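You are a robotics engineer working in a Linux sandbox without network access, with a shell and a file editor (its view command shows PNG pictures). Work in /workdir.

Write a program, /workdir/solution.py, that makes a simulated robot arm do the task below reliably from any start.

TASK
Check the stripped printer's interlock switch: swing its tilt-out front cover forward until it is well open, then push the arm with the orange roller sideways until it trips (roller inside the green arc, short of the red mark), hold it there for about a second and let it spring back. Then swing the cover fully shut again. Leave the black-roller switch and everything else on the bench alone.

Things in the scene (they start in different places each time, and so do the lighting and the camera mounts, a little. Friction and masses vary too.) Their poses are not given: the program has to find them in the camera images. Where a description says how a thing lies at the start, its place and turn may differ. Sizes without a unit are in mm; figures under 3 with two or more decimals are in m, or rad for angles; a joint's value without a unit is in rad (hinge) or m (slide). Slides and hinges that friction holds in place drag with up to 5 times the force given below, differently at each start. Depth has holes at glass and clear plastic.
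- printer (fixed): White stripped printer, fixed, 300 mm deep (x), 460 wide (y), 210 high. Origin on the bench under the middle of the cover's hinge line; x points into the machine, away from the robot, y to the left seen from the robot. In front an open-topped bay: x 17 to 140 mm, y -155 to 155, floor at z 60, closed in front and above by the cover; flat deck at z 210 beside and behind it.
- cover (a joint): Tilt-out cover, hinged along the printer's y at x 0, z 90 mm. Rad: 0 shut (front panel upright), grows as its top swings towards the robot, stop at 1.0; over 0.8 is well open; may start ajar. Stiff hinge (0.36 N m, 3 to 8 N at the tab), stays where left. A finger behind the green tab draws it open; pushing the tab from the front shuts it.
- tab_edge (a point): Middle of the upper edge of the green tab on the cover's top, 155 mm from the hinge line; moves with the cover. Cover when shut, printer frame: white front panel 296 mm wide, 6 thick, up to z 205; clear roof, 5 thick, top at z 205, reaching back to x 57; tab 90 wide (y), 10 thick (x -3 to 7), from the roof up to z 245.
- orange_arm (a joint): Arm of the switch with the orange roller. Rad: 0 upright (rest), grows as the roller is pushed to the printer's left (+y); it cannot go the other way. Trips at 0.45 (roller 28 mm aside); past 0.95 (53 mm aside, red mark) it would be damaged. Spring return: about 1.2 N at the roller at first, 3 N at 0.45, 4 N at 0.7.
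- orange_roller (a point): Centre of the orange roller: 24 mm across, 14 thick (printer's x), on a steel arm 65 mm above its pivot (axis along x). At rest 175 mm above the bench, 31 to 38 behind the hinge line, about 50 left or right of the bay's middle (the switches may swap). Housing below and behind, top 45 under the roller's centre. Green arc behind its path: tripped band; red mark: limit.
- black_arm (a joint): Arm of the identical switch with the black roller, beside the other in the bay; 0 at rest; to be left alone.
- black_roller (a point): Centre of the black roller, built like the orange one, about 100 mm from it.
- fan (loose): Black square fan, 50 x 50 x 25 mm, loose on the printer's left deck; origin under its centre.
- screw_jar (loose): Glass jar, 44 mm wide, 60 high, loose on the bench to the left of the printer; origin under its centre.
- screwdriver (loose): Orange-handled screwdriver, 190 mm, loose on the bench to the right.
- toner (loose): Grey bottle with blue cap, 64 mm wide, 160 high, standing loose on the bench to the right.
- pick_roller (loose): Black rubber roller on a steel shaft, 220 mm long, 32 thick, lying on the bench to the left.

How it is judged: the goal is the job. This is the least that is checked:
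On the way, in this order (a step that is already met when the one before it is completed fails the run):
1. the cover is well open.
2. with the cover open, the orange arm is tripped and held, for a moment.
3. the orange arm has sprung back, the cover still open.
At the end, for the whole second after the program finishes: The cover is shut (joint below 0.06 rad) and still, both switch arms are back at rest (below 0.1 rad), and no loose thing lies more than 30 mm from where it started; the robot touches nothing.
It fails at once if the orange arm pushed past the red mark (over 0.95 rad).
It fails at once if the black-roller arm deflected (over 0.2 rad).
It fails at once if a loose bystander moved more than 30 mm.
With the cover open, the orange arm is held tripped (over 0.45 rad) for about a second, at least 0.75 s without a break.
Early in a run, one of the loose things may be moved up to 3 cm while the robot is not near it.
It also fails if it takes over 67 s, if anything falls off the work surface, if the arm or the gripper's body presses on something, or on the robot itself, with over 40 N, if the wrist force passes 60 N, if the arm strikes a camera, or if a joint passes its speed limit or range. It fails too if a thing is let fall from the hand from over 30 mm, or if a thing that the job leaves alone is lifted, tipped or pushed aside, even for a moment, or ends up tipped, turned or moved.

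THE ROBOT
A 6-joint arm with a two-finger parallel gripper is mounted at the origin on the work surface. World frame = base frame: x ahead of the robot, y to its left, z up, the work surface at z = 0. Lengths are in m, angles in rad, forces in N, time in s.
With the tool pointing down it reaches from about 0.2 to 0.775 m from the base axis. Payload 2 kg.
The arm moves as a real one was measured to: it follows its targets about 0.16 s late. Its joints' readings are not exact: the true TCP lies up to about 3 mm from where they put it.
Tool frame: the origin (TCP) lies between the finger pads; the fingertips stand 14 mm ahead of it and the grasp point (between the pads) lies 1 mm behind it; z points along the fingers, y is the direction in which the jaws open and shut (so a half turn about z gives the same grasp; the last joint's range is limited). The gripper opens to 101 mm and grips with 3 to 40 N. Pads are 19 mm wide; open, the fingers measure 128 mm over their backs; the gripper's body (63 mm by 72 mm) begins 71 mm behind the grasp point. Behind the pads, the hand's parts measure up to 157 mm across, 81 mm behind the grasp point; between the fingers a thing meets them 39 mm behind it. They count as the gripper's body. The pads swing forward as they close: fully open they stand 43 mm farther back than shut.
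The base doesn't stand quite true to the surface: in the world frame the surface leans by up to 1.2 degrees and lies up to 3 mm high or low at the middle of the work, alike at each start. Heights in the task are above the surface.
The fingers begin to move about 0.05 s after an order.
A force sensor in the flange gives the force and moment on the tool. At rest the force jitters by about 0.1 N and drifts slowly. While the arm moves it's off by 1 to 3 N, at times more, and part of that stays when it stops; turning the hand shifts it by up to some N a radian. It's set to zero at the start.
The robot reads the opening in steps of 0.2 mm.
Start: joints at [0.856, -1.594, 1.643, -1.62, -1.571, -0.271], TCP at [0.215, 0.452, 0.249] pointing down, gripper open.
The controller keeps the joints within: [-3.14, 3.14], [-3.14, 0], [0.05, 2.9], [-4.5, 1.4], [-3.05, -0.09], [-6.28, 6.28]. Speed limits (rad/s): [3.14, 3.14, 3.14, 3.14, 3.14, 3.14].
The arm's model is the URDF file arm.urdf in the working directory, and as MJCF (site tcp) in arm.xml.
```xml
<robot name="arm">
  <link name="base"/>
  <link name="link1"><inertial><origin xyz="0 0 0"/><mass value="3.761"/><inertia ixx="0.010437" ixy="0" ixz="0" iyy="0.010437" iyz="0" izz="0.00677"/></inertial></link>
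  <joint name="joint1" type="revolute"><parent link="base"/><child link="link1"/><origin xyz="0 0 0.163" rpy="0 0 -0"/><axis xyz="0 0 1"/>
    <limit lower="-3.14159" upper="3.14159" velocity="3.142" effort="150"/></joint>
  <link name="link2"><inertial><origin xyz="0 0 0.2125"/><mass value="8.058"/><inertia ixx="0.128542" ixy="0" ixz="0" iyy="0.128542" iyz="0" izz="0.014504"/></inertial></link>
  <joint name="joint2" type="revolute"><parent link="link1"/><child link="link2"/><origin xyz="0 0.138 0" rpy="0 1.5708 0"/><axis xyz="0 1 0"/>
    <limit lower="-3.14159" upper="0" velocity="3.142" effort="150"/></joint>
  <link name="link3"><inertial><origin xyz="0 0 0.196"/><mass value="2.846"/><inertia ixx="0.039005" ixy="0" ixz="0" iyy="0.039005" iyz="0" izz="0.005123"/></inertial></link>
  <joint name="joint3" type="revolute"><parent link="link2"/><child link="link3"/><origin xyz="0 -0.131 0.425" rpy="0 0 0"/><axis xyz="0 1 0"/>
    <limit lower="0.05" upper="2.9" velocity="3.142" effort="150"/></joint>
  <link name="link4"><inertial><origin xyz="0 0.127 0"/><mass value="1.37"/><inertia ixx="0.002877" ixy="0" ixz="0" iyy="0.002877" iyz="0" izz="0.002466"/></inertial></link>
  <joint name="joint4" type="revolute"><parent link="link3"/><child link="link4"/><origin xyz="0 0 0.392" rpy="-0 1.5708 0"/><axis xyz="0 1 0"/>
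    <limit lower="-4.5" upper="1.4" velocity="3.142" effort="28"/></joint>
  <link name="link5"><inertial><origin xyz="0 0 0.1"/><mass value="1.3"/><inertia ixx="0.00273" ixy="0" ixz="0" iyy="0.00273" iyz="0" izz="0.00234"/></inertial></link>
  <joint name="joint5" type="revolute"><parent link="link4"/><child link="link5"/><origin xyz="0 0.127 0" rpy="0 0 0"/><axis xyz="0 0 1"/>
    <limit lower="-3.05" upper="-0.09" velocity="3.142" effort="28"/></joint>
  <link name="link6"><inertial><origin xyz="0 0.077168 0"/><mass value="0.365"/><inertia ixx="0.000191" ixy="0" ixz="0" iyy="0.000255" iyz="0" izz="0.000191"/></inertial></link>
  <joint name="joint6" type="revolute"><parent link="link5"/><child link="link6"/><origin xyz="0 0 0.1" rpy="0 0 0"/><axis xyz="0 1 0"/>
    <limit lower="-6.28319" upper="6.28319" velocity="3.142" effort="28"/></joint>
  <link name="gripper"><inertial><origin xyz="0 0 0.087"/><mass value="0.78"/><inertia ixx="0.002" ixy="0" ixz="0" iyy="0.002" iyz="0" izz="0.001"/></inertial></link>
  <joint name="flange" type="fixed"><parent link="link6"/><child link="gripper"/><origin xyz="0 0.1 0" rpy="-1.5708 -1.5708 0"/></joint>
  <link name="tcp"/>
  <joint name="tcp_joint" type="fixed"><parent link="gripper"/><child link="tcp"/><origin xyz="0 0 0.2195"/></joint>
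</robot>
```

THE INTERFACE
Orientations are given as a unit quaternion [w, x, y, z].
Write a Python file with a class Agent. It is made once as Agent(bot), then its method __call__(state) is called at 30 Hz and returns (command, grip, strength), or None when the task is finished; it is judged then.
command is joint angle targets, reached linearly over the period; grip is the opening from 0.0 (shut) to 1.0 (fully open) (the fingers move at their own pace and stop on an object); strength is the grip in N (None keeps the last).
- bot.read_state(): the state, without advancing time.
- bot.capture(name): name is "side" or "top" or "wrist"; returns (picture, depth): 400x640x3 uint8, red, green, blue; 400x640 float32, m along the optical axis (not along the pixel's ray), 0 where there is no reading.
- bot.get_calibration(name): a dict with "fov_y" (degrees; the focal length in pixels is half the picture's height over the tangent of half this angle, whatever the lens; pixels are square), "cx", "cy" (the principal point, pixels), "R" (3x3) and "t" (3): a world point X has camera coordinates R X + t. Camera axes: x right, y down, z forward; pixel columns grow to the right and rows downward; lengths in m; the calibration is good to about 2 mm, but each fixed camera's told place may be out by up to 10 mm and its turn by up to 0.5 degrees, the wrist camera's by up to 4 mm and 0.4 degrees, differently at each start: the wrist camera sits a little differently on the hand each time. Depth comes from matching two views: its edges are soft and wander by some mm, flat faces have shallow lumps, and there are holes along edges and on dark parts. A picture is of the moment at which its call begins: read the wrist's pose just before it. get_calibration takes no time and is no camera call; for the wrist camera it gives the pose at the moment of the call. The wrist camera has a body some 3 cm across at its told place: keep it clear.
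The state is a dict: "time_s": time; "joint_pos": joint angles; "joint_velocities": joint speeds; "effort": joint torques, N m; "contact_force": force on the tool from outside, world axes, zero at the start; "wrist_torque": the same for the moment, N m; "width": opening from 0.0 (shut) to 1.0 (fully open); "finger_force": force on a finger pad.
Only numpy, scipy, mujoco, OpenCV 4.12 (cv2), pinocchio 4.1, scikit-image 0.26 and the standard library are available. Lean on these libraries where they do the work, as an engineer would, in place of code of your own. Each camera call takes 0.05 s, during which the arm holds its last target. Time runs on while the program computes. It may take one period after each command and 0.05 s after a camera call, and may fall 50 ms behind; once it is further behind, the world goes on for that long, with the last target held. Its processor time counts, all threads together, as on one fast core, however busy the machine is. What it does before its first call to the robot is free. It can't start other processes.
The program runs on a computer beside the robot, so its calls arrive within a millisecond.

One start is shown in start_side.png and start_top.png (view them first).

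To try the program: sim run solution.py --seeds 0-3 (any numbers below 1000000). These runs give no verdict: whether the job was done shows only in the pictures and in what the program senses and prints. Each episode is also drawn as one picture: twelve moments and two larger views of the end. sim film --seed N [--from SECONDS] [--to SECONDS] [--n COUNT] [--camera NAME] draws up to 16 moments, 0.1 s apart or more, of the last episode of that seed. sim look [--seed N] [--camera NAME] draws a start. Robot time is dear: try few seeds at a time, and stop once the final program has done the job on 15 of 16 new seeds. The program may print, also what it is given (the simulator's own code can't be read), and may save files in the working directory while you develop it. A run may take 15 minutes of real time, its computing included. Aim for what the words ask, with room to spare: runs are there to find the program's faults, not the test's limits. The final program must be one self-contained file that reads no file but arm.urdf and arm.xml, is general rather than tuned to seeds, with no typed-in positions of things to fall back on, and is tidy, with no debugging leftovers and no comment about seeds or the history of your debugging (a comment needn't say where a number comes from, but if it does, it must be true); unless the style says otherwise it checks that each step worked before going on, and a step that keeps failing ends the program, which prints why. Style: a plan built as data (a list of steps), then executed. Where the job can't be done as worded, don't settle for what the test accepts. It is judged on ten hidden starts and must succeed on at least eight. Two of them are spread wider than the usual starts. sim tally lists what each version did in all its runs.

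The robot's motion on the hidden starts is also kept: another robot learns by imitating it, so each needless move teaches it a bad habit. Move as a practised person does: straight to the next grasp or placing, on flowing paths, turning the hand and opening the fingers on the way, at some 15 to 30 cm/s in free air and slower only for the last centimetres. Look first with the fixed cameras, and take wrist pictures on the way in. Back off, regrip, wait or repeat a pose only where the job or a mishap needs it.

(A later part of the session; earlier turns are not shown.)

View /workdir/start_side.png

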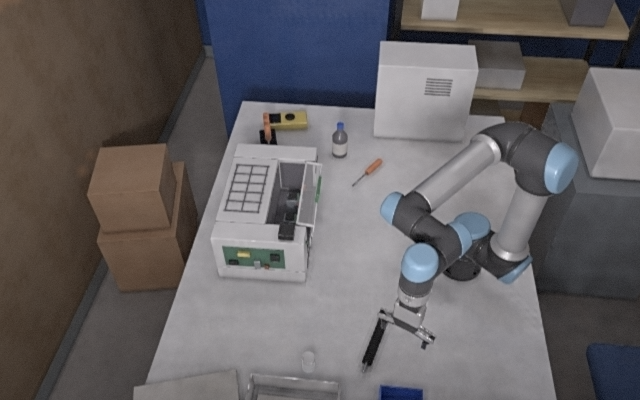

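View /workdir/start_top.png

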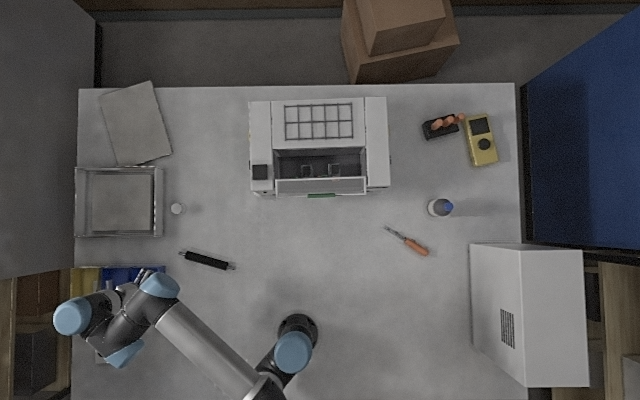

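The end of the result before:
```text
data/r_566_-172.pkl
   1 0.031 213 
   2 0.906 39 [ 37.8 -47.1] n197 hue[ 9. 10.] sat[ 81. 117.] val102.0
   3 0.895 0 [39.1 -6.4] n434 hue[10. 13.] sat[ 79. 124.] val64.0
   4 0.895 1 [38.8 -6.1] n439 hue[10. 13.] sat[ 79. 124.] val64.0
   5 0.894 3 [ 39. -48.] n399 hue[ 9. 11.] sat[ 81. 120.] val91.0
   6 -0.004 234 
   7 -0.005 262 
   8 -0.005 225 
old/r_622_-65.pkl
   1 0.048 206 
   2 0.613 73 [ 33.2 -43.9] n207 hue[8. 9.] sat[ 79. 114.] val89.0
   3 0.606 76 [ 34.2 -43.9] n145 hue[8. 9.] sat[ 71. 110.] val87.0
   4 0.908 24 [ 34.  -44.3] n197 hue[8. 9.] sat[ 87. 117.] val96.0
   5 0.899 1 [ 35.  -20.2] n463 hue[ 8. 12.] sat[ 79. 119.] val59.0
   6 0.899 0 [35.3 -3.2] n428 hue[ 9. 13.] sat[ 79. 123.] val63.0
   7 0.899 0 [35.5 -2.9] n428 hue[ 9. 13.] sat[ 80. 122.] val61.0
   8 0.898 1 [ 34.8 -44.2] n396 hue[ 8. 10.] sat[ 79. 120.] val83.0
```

```bash
cd /workdir; sim run solution.py --seeds 2000-2007 > dev/o1.txt; cat > dev/c.awk <<'E'
/^seed.*ran/{printf "\n%s %s ",$2,$4} /peaks/{sub(/.*\{/,"");printf "%s",$0} /find the/{sub(/.*: at/,"");printf "%s |",$0} /reach over the tab:|open the cover:|tripped:|spring back:|shut the cover:/{sub(/.*: [a-z]* at/,"");sub(/ rad.*/,"");printf "%s",$0} /attempt|Stopped|Done|rror|fail/{printf " %s",$0}
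E
awk -f dev/c.awk dev/o1.txt; grep -c ran dev/o1.txt; tail -3 dev/o1.txt
```

```text

2000: (15.52 'wrist_N': 11.33, 'joint_speed': 0.22} [0.582 0.047] m, turned 0.02 rad | 0.01 0.90 0.67 0.01 -0.008     Done.
2001: (15.58 'wrist_N': 11.19, 'joint_speed': 0.22} [0.589 0.018] m, turned -0.08 rad | 0.13 0.91 0.67 -0.00 -0.002     Done.
2002: (15.55 'wrist_N': 14.03, 'joint_speed': 0.2} [0.614 0.12 ] m, turned -0.17 rad | 0.04 0.92 0.68 0.01 -0.003     Done.
2003: (15.58 'wrist_N': 13.21, 'joint_speed': 0.21} [0.559 0.012] m, turned 0.04 rad | 0.04 0.91 0.68 0.01 -0.010     Done.
2004: (15.62 'wrist_N': 12.81, 'joint_speed': 0.2} [0.591 0.071] m, turned -0.08 rad | 0.05 0.91 0.68 -0.01 -0.005     Done.
2005: (15.58 'wrist_N': 12.95, 'joint_speed': 0.22} [0.602 0.001] m, turned 0.21 rad | 0.04 0.90 0.68 0.00 -0.009     Done.
2006: (15.35 'wrist_N': 10.56, 'joint_speed': 0.21} [0.565 0.063] m, turned 0.24 rad | 0.06 0.89 0.68 0.01 -0.009     Done.
2007: (15.45 'wrist_N': 14.41, 'joint_speed': 0.21} [0.499 0.011] m, turned -0.27 rad | 0.01 0.90 0.69 0.02 -0.009     Done.16
seed 2006 drawn, picture: /workdir/pics/film_38_2006.png
seed 2007 drawn, picture: /workdir/pics/film_38_2007.png
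8 run
```

```bash
cd /workdir; sim run solution.py --seeds 2008-2015 > dev/o2.txt; awk -f dev/c.awk dev/o2.txt; echo; tail -2 dev/o2.txt; sim film --seed 2015 --from 2 --to 14.5 --n 16 --camera wrist; sim tally solution.py; sed -n '1,/^class Agent/p' solution.py
```

View /workdir/pics/film_38_2007.png

```text

2008: (15.52 'wrist_N': 13.54, 'joint_speed': 0.2} [0.607 0.043] m, turned -0.25 rad | 0.13 0.91 0.69 0.01 -0.003     Done.
2009: (15.45 'wrist_N': 14.01, 'joint_speed': 0.19} [0.558 0.105] m, turned -0.29 rad | 0.08 0.91 0.68 0.02 -0.004     Done.
2010: (15.48 'wrist_N': 13.47, 'joint_speed': 0.2} [ 0.516 -0.024] m, turned 0.15 rad | 0.11 0.90 0.68 0.01 -0.013     Done.
2011: (15.98 'wrist_N': 14.1, 'joint_speed': 0.23} [ 0.589 -0.096] m, turned -0.15 rad | 0.05 0.90 0.67 0.00 -0.012     Done.
2012: (15.68 'wrist_N': 13.85, 'joint_speed': 0.22} [ 0.475 -0.069] m, turned -0.46 rad | 0.05 0.91 0.68 -0.01 -0.000     Done.
2013: (16.02 'wrist_N': 13.51, 'joint_speed': 0.21} [ 0.57 -0.1 ] m, turned -0.23 rad | 0.06 0.92 0.68 0.00 -0.007     Done.
2014: (15.18 'wrist_N': 13.46, 'joint_speed': 0.22} [0.574 0.157] m, turned -0.20 rad | 0.12 0.92 0.68 0.02 -0.007     Done.
2015: (15.75 'wrist_N': 9.95, 'joint_speed': 0.22} [ 0.525 -0.171] m, turned 0.37 rad | 0.15 0.88 0.67 -0.01 -0.008     Done.
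seed 2015 drawn, picture: /workdir/pics/film_46_2015.png
8 run
picture: /workdir/pics/part_0_2015.png
version 1, dev/grab.py: 8 runs, on seeds 0-7; peak wrist force 0 N, highest fall 0 mm, largest shift of a thing to be left alone 0 mm
version 2, dev/explore.py: 1 runs, on seeds 0; peak wrist force 3 N, highest fall 0 mm, largest shift of a thing to be left alone 0 mm
version 3, dev/run.py: 1 runs, on seeds 0; peak wrist force 46 N, highest fall 0 mm, largest shift of a thing to be left alone 0 mm
version 4, dev/run.py: 4 runs, on seeds 0-3; peak wrist force 20 N, highest fall 0 mm, largest shift of a thing to be left alone 0 mm
version 5, dev/run.py: 6 runs, on seeds 4-9; peak wrist force 26 N, highest fall 0 mm, largest shift of a thing to be left alone 0 mm
version 6, dev/run.py: 1 runs, on seeds 10; peak wrist force 14 N, highest fall 0 mm, largest shift of a thing to be left alone 0 mm
version 7, solution.py: 8 runs, on seeds 1000-1007; peak wrist force 16 N, highest fall 0 mm, largest shift of a thing to be left alone 0 mm
version 8, dev/run.py: 1 runs, on seeds 1003; peak wrist force 12 N, highest fall 0 mm, largest shift of a thing to be left alone 0 mm
version 9, solution.py as it stands: 16 runs, on seeds 2000-2015; peak wrist force 14 N, highest fall 0 mm, largest shift of a thing to be left alone 0 mm
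"""Check a stripped printer's interlock switch.

The shut fingers point down and work as one finger: it draws the cover open by
its tab, pushes the orange roller aside, and pushes the cover shut again. The top
camera finds the printer; wrist pictures taken on the way refine that and check
each step. Points are in the printer's frame (m) unless they are called world.
"""
from collections import deque, namedtuple

import cv2
import mujoco
import numpy as np
from scipy.ndimage import uniform_filter1d
from scipy.spatial.transform import Rotation

cv2.setNumThreads(1)

# Printer
PRINTER_SIZE = np.array([0.300, 0.460])
FRONT_X, DECK_Z = 0.009, 0.210
HINGE_Z = 0.090
PANEL_BACK, TAB_FRONT, TAB_BACK, TAB_TOP = 0.003, -0.003, 0.007, 0.155  # from the hinge, cover shut
ROLLER_X, ROLLER_Z, ROLLER_RADIUS, ARM_LENGTH = 0.0345, 0.175, 0.012, 0.065
ORANGE, PALE_ORANGE = (3, 22, 45), (2, 18, 28)  # OpenCV hue range and least saturation; pale through the roof
# Fixed faces: axis of the normal, sign of the normal, lower corner, upper corner.
FACES = [
    (2, +1, (0.015, 0.163, DECK_Z), (0.295, 0.222, DECK_Z)),    # left deck
    (2, +1, (0.015, -0.222, DECK_Z), (0.295, -0.163, DECK_Z)),  # right deck
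    (2, +1, (0.030, -0.140, 0.060), (0.130, 0.140, 0.060)),     # bay floor
    (1, -1, (0.030, 0.155, 0.075), (0.130, 0.155, 0.195)),      # left bay wall
    (1, +1, (0.030, -0.155, 0.075), (0.130, -0.155, 0.195)),    # right bay wall
    (0, +1, (0.017, -0.140, 0.066), (0.017, 0.140, 0.078)),     # inside of the sill
]
EDGE_WEIGHT = 100  # a deck edge counts as this many face points

# Hand
TIP_AHEAD = 0.014                          # fingertips ahead of the TCP
HALF_PAD, HALF_FINGERS = 0.0095, 0.0125    # shut fingers, along the printer's x and y
HAND_TURN = Rotation.from_euler("x", np.pi)  # down, camera on the printer's side
GRIP_N = 30.0

# Job
OPEN_AIM, OPEN_MIN, SHUT_MAX = 0.92, 0.84, 0.035
TRIP_AIM, TRIP_BAND, REST_MAX = 0.68, (0.54, 0.84), 0.08
HOLD_S = 0.7            # standing still; passing in and out of the band adds to it
GAP = 0.012             # between finger and thing before a push
OPEN_BITE = 0.015       # fingertip below the tab's edge when opening
SHUT_BITE = 0.010       # the same at the end of shutting
SHUT_SLIDE = 0.020      # more of it per rad squared of opening
ROLLER_BITE = 0.013     # fingertip below the roller's centre
ROLLER_SHIFT = -0.006   # finger forward of the roller's centre, clear of the green arc
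OVER_TAB_Z, OVER_ROOF_Z = 0.310, 0.245
ATTEMPTS = 3

# Motion
PERIOD = 1 / 30
FAST, BRISK, PUSH, TOUCH, CREEP = 0.28, 0.18, 0.12, 0.05, 0.012
ACCELERATION, CORNERING = 0.6, 0.6
LIGHT_N, COVER_N = 14.0, 35.0  # force limits in free air or at the switch, and at the cover
TURNING_N = 25.0               # the same while the hand turns, which shifts the sensor
LEAVING_N = 45.0               # the same when drawing away from a push
MAX_DRAG_N, SEATED_N = 12.0, 4.0  # the hinge's greatest drag, and the rise that means shut

Waypoint = namedtuple("Waypoint", "point speed blend")  # speed on the way to it, corner cut at it
Step = namedtuple("Step", "name action check before_retry", defaults=[None])


class StepFailed(Exception):
    """The step did not work; the message says why."""


class Frame:
    """Pose of the printer in the world."""

    def __init__(self, turn, origin):
        self.turn, self.origin, self.axes = turn, origin, turn.as_matrix()

    def to_world(self, points):
        return points @ self.axes.T + self.origin

    def from_world(self, points):
        return (points - self.origin) @ self.axes

    def nudged(self, shift, rotvec=(0.0, 0.0, 0.0)):
        return Frame(self.turn * Rotation.from_rotvec(rotvec), self.to_world(np.asarray(shift)))


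# ---------------------------------------------------------------- perception

class Picture:
    """A camera picture as world points with their colours, on a grid of pixels."""

    def __init__(self, bot, name, stride):
        calibration = bot.get_calibration(name)
        colour, depth = bot.capture(name)
        focal = depth.shape[0] / 2 / np.tan(np.radians(calibration["fov_y"]) / 2)
        rows, columns = np.mgrid[:depth.shape[0]:stride, :depth.shape[1]:stride]
        self.eye = -calibration["t"] @ calibration["R"]
        self.rays = np.dstack([(columns - calibration["cx"]) / focal, (rows - calibration["cy"]) / focal,
                               np.ones(rows.shape)]) @ calibration["R"]
        self.points = self.eye + self.rays * np.where(depth > 0, depth, np.nan)[::stride, ::stride, None]
        self.hue, self.saturation, self.value = cv2.split(
            cv2.cvtColor(np.ascontiguousarray(colour[::stride, ::stride]), cv2.COLOR_RGB2HSV))

    def coloured(self, low, high, saturation):
        """Mask of the pixels with a hue in this range and at least this saturation."""
        return (self.hue >= low) & (self.hue <= high) & (self.saturation > saturation) & (self.value > 25)


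def inside(points, low, high):
    return np.all((points > low) & (points < high), axis=-1)


def without_slivers(mask):
    return cv2.morphologyEx(mask.astype(np.uint8), cv2.MORPH_OPEN, np.ones((3, 3), np.uint8))


def find_printer(picture):
    """The printer's rough frame, from the outline of its deck seen from above."""
    level = without_slivers(np.abs(picture.points[..., 2] - DECK_Z) < 0.025)
    count, labels, stats, _ = cv2.connectedComponentsWithStats(level)
    for label in 1 + np.argsort(-stats[1:count, cv2.CC_STAT_AREA])[:4]:
        deck = picture.points[labels == label]
        centre, size, degrees = cv2.minAreaRect(deck[:, :2].astype(np.float32))
        if np.abs(np.sort(size) - PRINTER_SIZE).max() > 0.06:
            continue
        yaw = np.radians(degrees) + (np.pi / 2 if size[0] > size[1] else 0.0)
        if (deck[:, :2].mean(axis=0) - centre) @ (np.cos(yaw), np.sin(yaw)) < 0:
            yaw += np.pi  # the bay is cut out of the front half
        middle = Frame(Rotation.from_euler("z", yaw), np.r_[centre, np.median(deck[:, 2]) - DECK_Z])
        back = np.percentile(middle.from_world(deck)[:, 0], 99)
        return middle.nudged((back - PRINTER_SIZE[0] - FRONT_X, 0.0, 0.0))
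    raise StepFailed("the top camera shows no printer")


def refine_printer(picture, frame):
    """Fit the printer's faces and the deck's two front edges to a wrist picture."""
    world = picture.points[inside(frame.from_world(picture.points), (-0.03, -0.26, 0.03), (0.30, 0.26, 0.24))]
    for gate in (0.025, 0.015, 0.008, 0.004, 0.003, 0.003):
        points = frame.from_world(world)
        sparse = points[::5]
        matches = []  # points, the normal of their face, and their distances from it
        for axis, sign, low, high in FACES:
            normal = sign * np.eye(3)[axis]
            slab = (gate if axis else min(gate, 0.004)) * np.abs(normal)
            near = sparse[inside(sparse, low - slab, high + slab)]
            matches.append((near, normal, (near - low) @ normal))
        counts = [len(near) for near, _, _ in matches]
        if min(sum(counts[:2]), sum(counts[3:5])) < 40:
            raise StepFailed("the wrist picture does not match the printer")
        deck = points[np.abs(points[:, 2] - DECK_Z) < gate]
        for y in (-0.195, 0.195):
            strip = deck[(np.abs(deck[:, 1] - y) < 0.022) & (deck[:, 0] < 0.04), 0]
            if len(strip) > 80 and gate < 0.01:
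                edge = np.tile((np.percentile(strip, 2), y, DECK_Z), (EDGE_WEIGHT, 1))
                matches.append((edge, np.eye(3)[0], edge[:, 0] - FRONT_X))
        jacobian = np.vstack([np.hstack([np.broadcast_to(normal, near.shape), np.cross(near, normal)])
                              for near, normal, _ in matches])
        miss = np.concatenate([distances for _, _, distances in matches])
        weighted = jacobian.T / (1 + (2 * miss / gate) ** 2)
        change = np.linalg.solve(weighted @ jacobian + 0.02 * np.eye(6), weighted @ miss)
        frame = frame.nudged(change[:3], change[3:])
    return frame


def finger_offset(picture, tip, turn):
    """How far from their modelled place the wrist camera sees the shut pads, in the tool frame."""
    points = Frame(turn, tip).from_world(picture.points)
    pads = points[inside(points, (0.002, -0.022, -0.025), (0.017, 0.022, -0.010))]
    if len(pads) < 40:
        return np.zeros(3)
    face = np.median(pads[:, 0])
    across = pads[np.abs(pads[:, 0] - face) < 0.002, 1]
    return np.clip((face - HALF_PAD, np.percentile(across, (2, 98)).mean(), 0.0), -0.006, 0.006)


def measure_cover(picture, frame):
    """The cover's angle, from the back of its tab and the inside of its panel."""
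    x, y, z = (frame.from_world(picture.points.reshape(-1, 3)) - (0.0, 0.0, HINGE_Z)).T
    radius = np.hypot(x, z)
    angles = []
    for face, half_width, nearest, farthest in ((TAB_BACK, 0.040, 0.134, 0.150), (PANEL_BACK, 0.130, 0.050, 0.100)):
        on = (np.abs(y) < half_width) & (radius > nearest) & (radius < farthest)
        angle = np.arctan2(-x[on], z[on]) + np.arcsin(face / radius[on])
        angles.extend(angle[(angle > -0.1) & (angle < 1.1)])
    if len(angles) < 25:
        raise StepFailed("the cover is not in the wrist picture")
    return float(np.median(angles))


def glimpse_roller(picture, frame):
    """Rough y of the orange roller, or None. By colour alone: the roof gives no depth."""
    eye, rays = frame.from_world(picture.eye), picture.rays[picture.coloured(*PALE_ORANGE)] @ frame.axes
    points = eye + rays * (ROLLER_Z - eye[2]) / rays[:, 2:]
    points = points[inside(points, (0.010, -0.08, 0.0), (0.060, 0.08, 1.0)) & (np.abs(points[:, 1]) > 0.025)]
    return np.median(points[:, 1]) if len(points) > 5 else None


def find_roller(picture, frame):
    """Centre of the orange roller, or None if too little of it shows."""
    orange = without_slivers(picture.coloured(*ORANGE))  # it is mirrored in the finger's side
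    points = frame.from_world(picture.points[orange > 0])
    points = points[inside(points, (0.015, -0.10, 0.135), (0.055, 0.13, 0.200))]
    if len(points) < 15:
        return None
    points = points[np.linalg.norm(points - np.median(points, axis=0), axis=1) < 0.020]
    return np.r_[np.percentile(points[:, :2], (3, 97), axis=0).mean(axis=0), ROLLER_Z]


# -------------------------------------------------------------------- motion

class Kinematics:
    """Pose of the fingertips in the world."""

    def __init__(self):
        self.model = mujoco.MjModel.from_xml_path("arm.xml")
        self.data = mujoco.MjData(self.model)
        self.shift_tip((0.0, 0.0, TIP_AHEAD))

    def shift_tip(self, offset):
        self.model.site_pos[0] += offset

    def forward(self, joints):
        self.data.qpos[:] = joints
        mujoco.mj_kinematics(self.model, self.data)
        return self.data.site_xpos[0].copy(), Rotation.from_matrix(self.data.site_xmat[0].reshape(3, 3))

    def inverse(self, tip, turn, joints):
        jacobian = np.zeros((6, 6))
        for _ in range(20):
            now_tip, now_turn = self.forward(joints)
            error = np.r_[tip - now_tip, (turn * now_turn.inv()).as_rotvec()]
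            if np.abs(error).max() < 2e-5:
                return joints
            mujoco.mj_comPos(self.model, self.data)
            mujoco.mj_jacSite(self.model, self.data, jacobian[:3], jacobian[3:], 0)
            joints = np.clip(joints + np.linalg.lstsq(jacobian, error, rcond=1e-3)[0], *self.model.jnt_range.T)
        raise StepFailed("the printer is out of the arm's reach")


def timed_path(start, velocity, waypoints):
    """Points one period apart along the waypoints, corners rounded, ending at rest."""
    speed = np.linalg.norm(velocity)
    if speed > CREEP:
        waypoints = [Waypoint(start + 0.12 * velocity, speed, 1.0), *waypoints]
    corners = [start] + [waypoint.point for waypoint in waypoints]
    legs = np.diff(corners, axis=0)
    lengths = np.maximum(np.linalg.norm(legs, axis=1), 1e-9)
    share = np.r_[0.99, np.full(len(legs) - 1, 0.49)]
    u = np.linspace(0, 1, 48)[:, None]
    points, limits = [start], [waypoints[0].speed]
    for i, (corner, leg_speed, blend) in enumerate(waypoints[:-1]):
        cut = min(blend, share[i] * lengths[i], 0.49 * lengths[i + 1])
        entry, leave = corner - cut * legs[i] / lengths[i], corner + cut * legs[i + 1] / lengths[i + 1]
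        points.extend((1 - u) ** 2 * entry + 2 * u * (1 - u) * corner + u ** 2 * leave)
        limits.extend(np.linspace(leg_speed, waypoints[i + 1].speed, len(u)))
    points, limits = np.array([*points, corners[-1]]), [*limits, waypoints[-1].speed]

    knots = np.r_[0, np.cumsum(np.linalg.norm(np.diff(points, axis=0), axis=1))]
    s = np.linspace(0, max(knots[-1], 1e-6), int(knots[-1] / 0.001) + 4)
    points = np.column_stack([np.interp(s, knots, axis) for axis in points.T])
    curvature = np.linalg.norm(np.gradient(np.gradient(points, s, axis=0), s, axis=0), axis=1)
    squared = np.minimum(np.interp(s, knots, limits) ** 2, CORNERING / (uniform_filter1d(curvature, 5) + 1e-9))
    squared[0], squared[-1] = speed ** 2, 0.0
    gain = 2 * ACCELERATION * s
    squared = np.minimum(np.minimum.accumulate(squared - gain) + gain,
                         np.minimum.accumulate((squared + gain)[::-1])[::-1] - gain)
    speeds = np.sqrt(np.maximum(squared, 0.0))
    times = np.r_[0, np.cumsum(2 * np.diff(s) / (speeds[1:] + speeds[:-1]))]
    ticks = np.arange(1, np.ceil(times[-1] / PERIOD) + 1) * PERIOD
    return np.column_stack([np.interp(ticks, times, axis) for axis in points.T])


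def cover_point(x, height, angle):
    """Where a point of the cover, given from the hinge with the cover shut, is at this angle."""
    cos, sin = np.cos(angle), np.sin(angle)
    return np.array([x * cos - height * sin, 0.0, HINGE_Z + x * sin + height * cos])


def behind_tab(angle):
    """Fingertip place at which its corner rests on the tab's back."""
    return cover_point(TAB_BACK, TAB_TOP - OPEN_BITE, angle) + (HALF_PAD, 0.0, 0.0)


def before_tab(angle):
    """Fingertip place at which the finger's side rests on the tab's front edge.

    The finger starts low and slides up the edge as the cover shuts, so that friction
    lifts the tab along its arc. Sliding the other way, it would wedge against the hinge.
    """
    bite = SHUT_BITE + SHUT_SLIDE * max(angle, 0.0) ** 2
    return cover_point(TAB_FRONT, TAB_TOP, angle) - (HALF_PAD, 0.0, bite)


def beside_roller(rest, angle):
    """Fingertip place at which the finger's side holds the switch arm at this angle."""
    return rest + (ROLLER_SHIFT, ARM_LENGTH * np.sin(angle) - ROLLER_RADIUS - HALF_FINGERS,
                   ARM_LENGTH * (np.cos(angle) - 1) - ROLLER_BITE)


def sweep(place, start, end, speed):
    """Waypoints along place(angle), after start and up to end."""
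    angles = np.linspace(start, end, int(abs(end - start) / 0.1) + 2)[1:]
    return [Waypoint(place(angle), speed, 1.0) for angle in angles]


def at_height(point, z):
    return np.r_[point[:2], z]


# ----------------------------------------------------------------------- job

class Agent:
```

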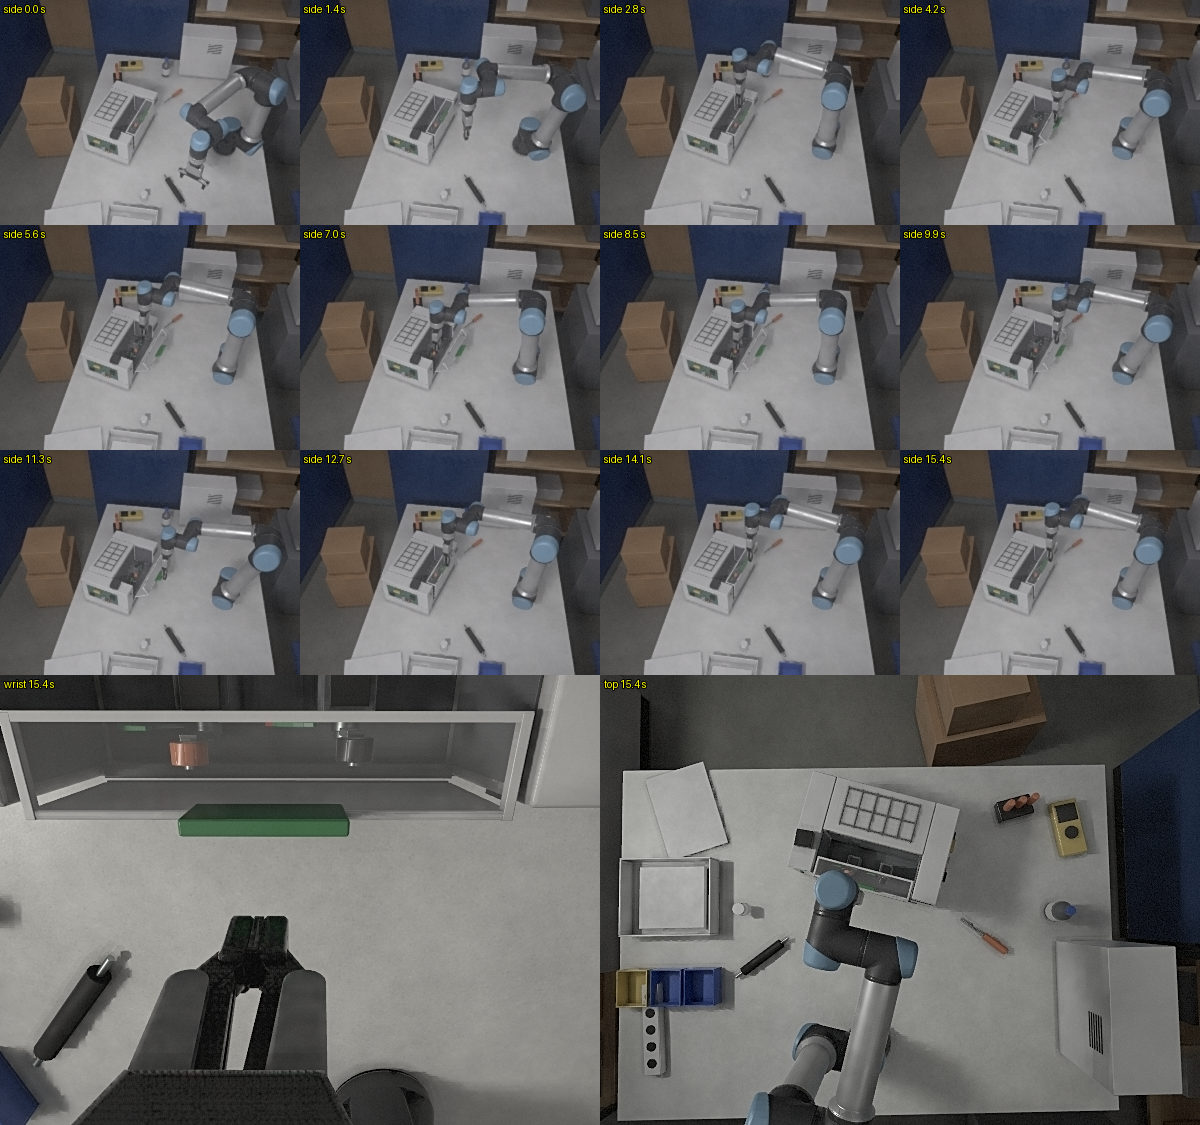

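View /workdir/pics/part_0_2015.png

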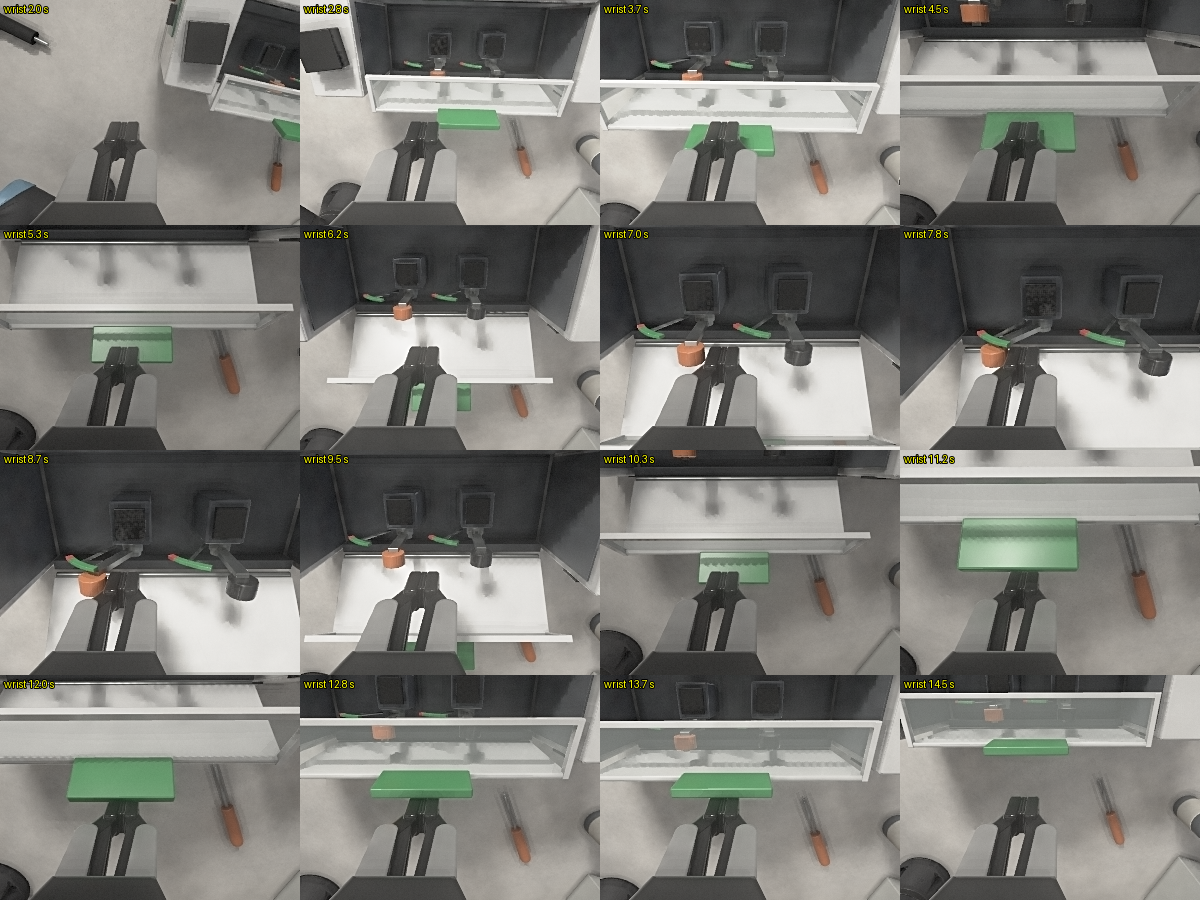

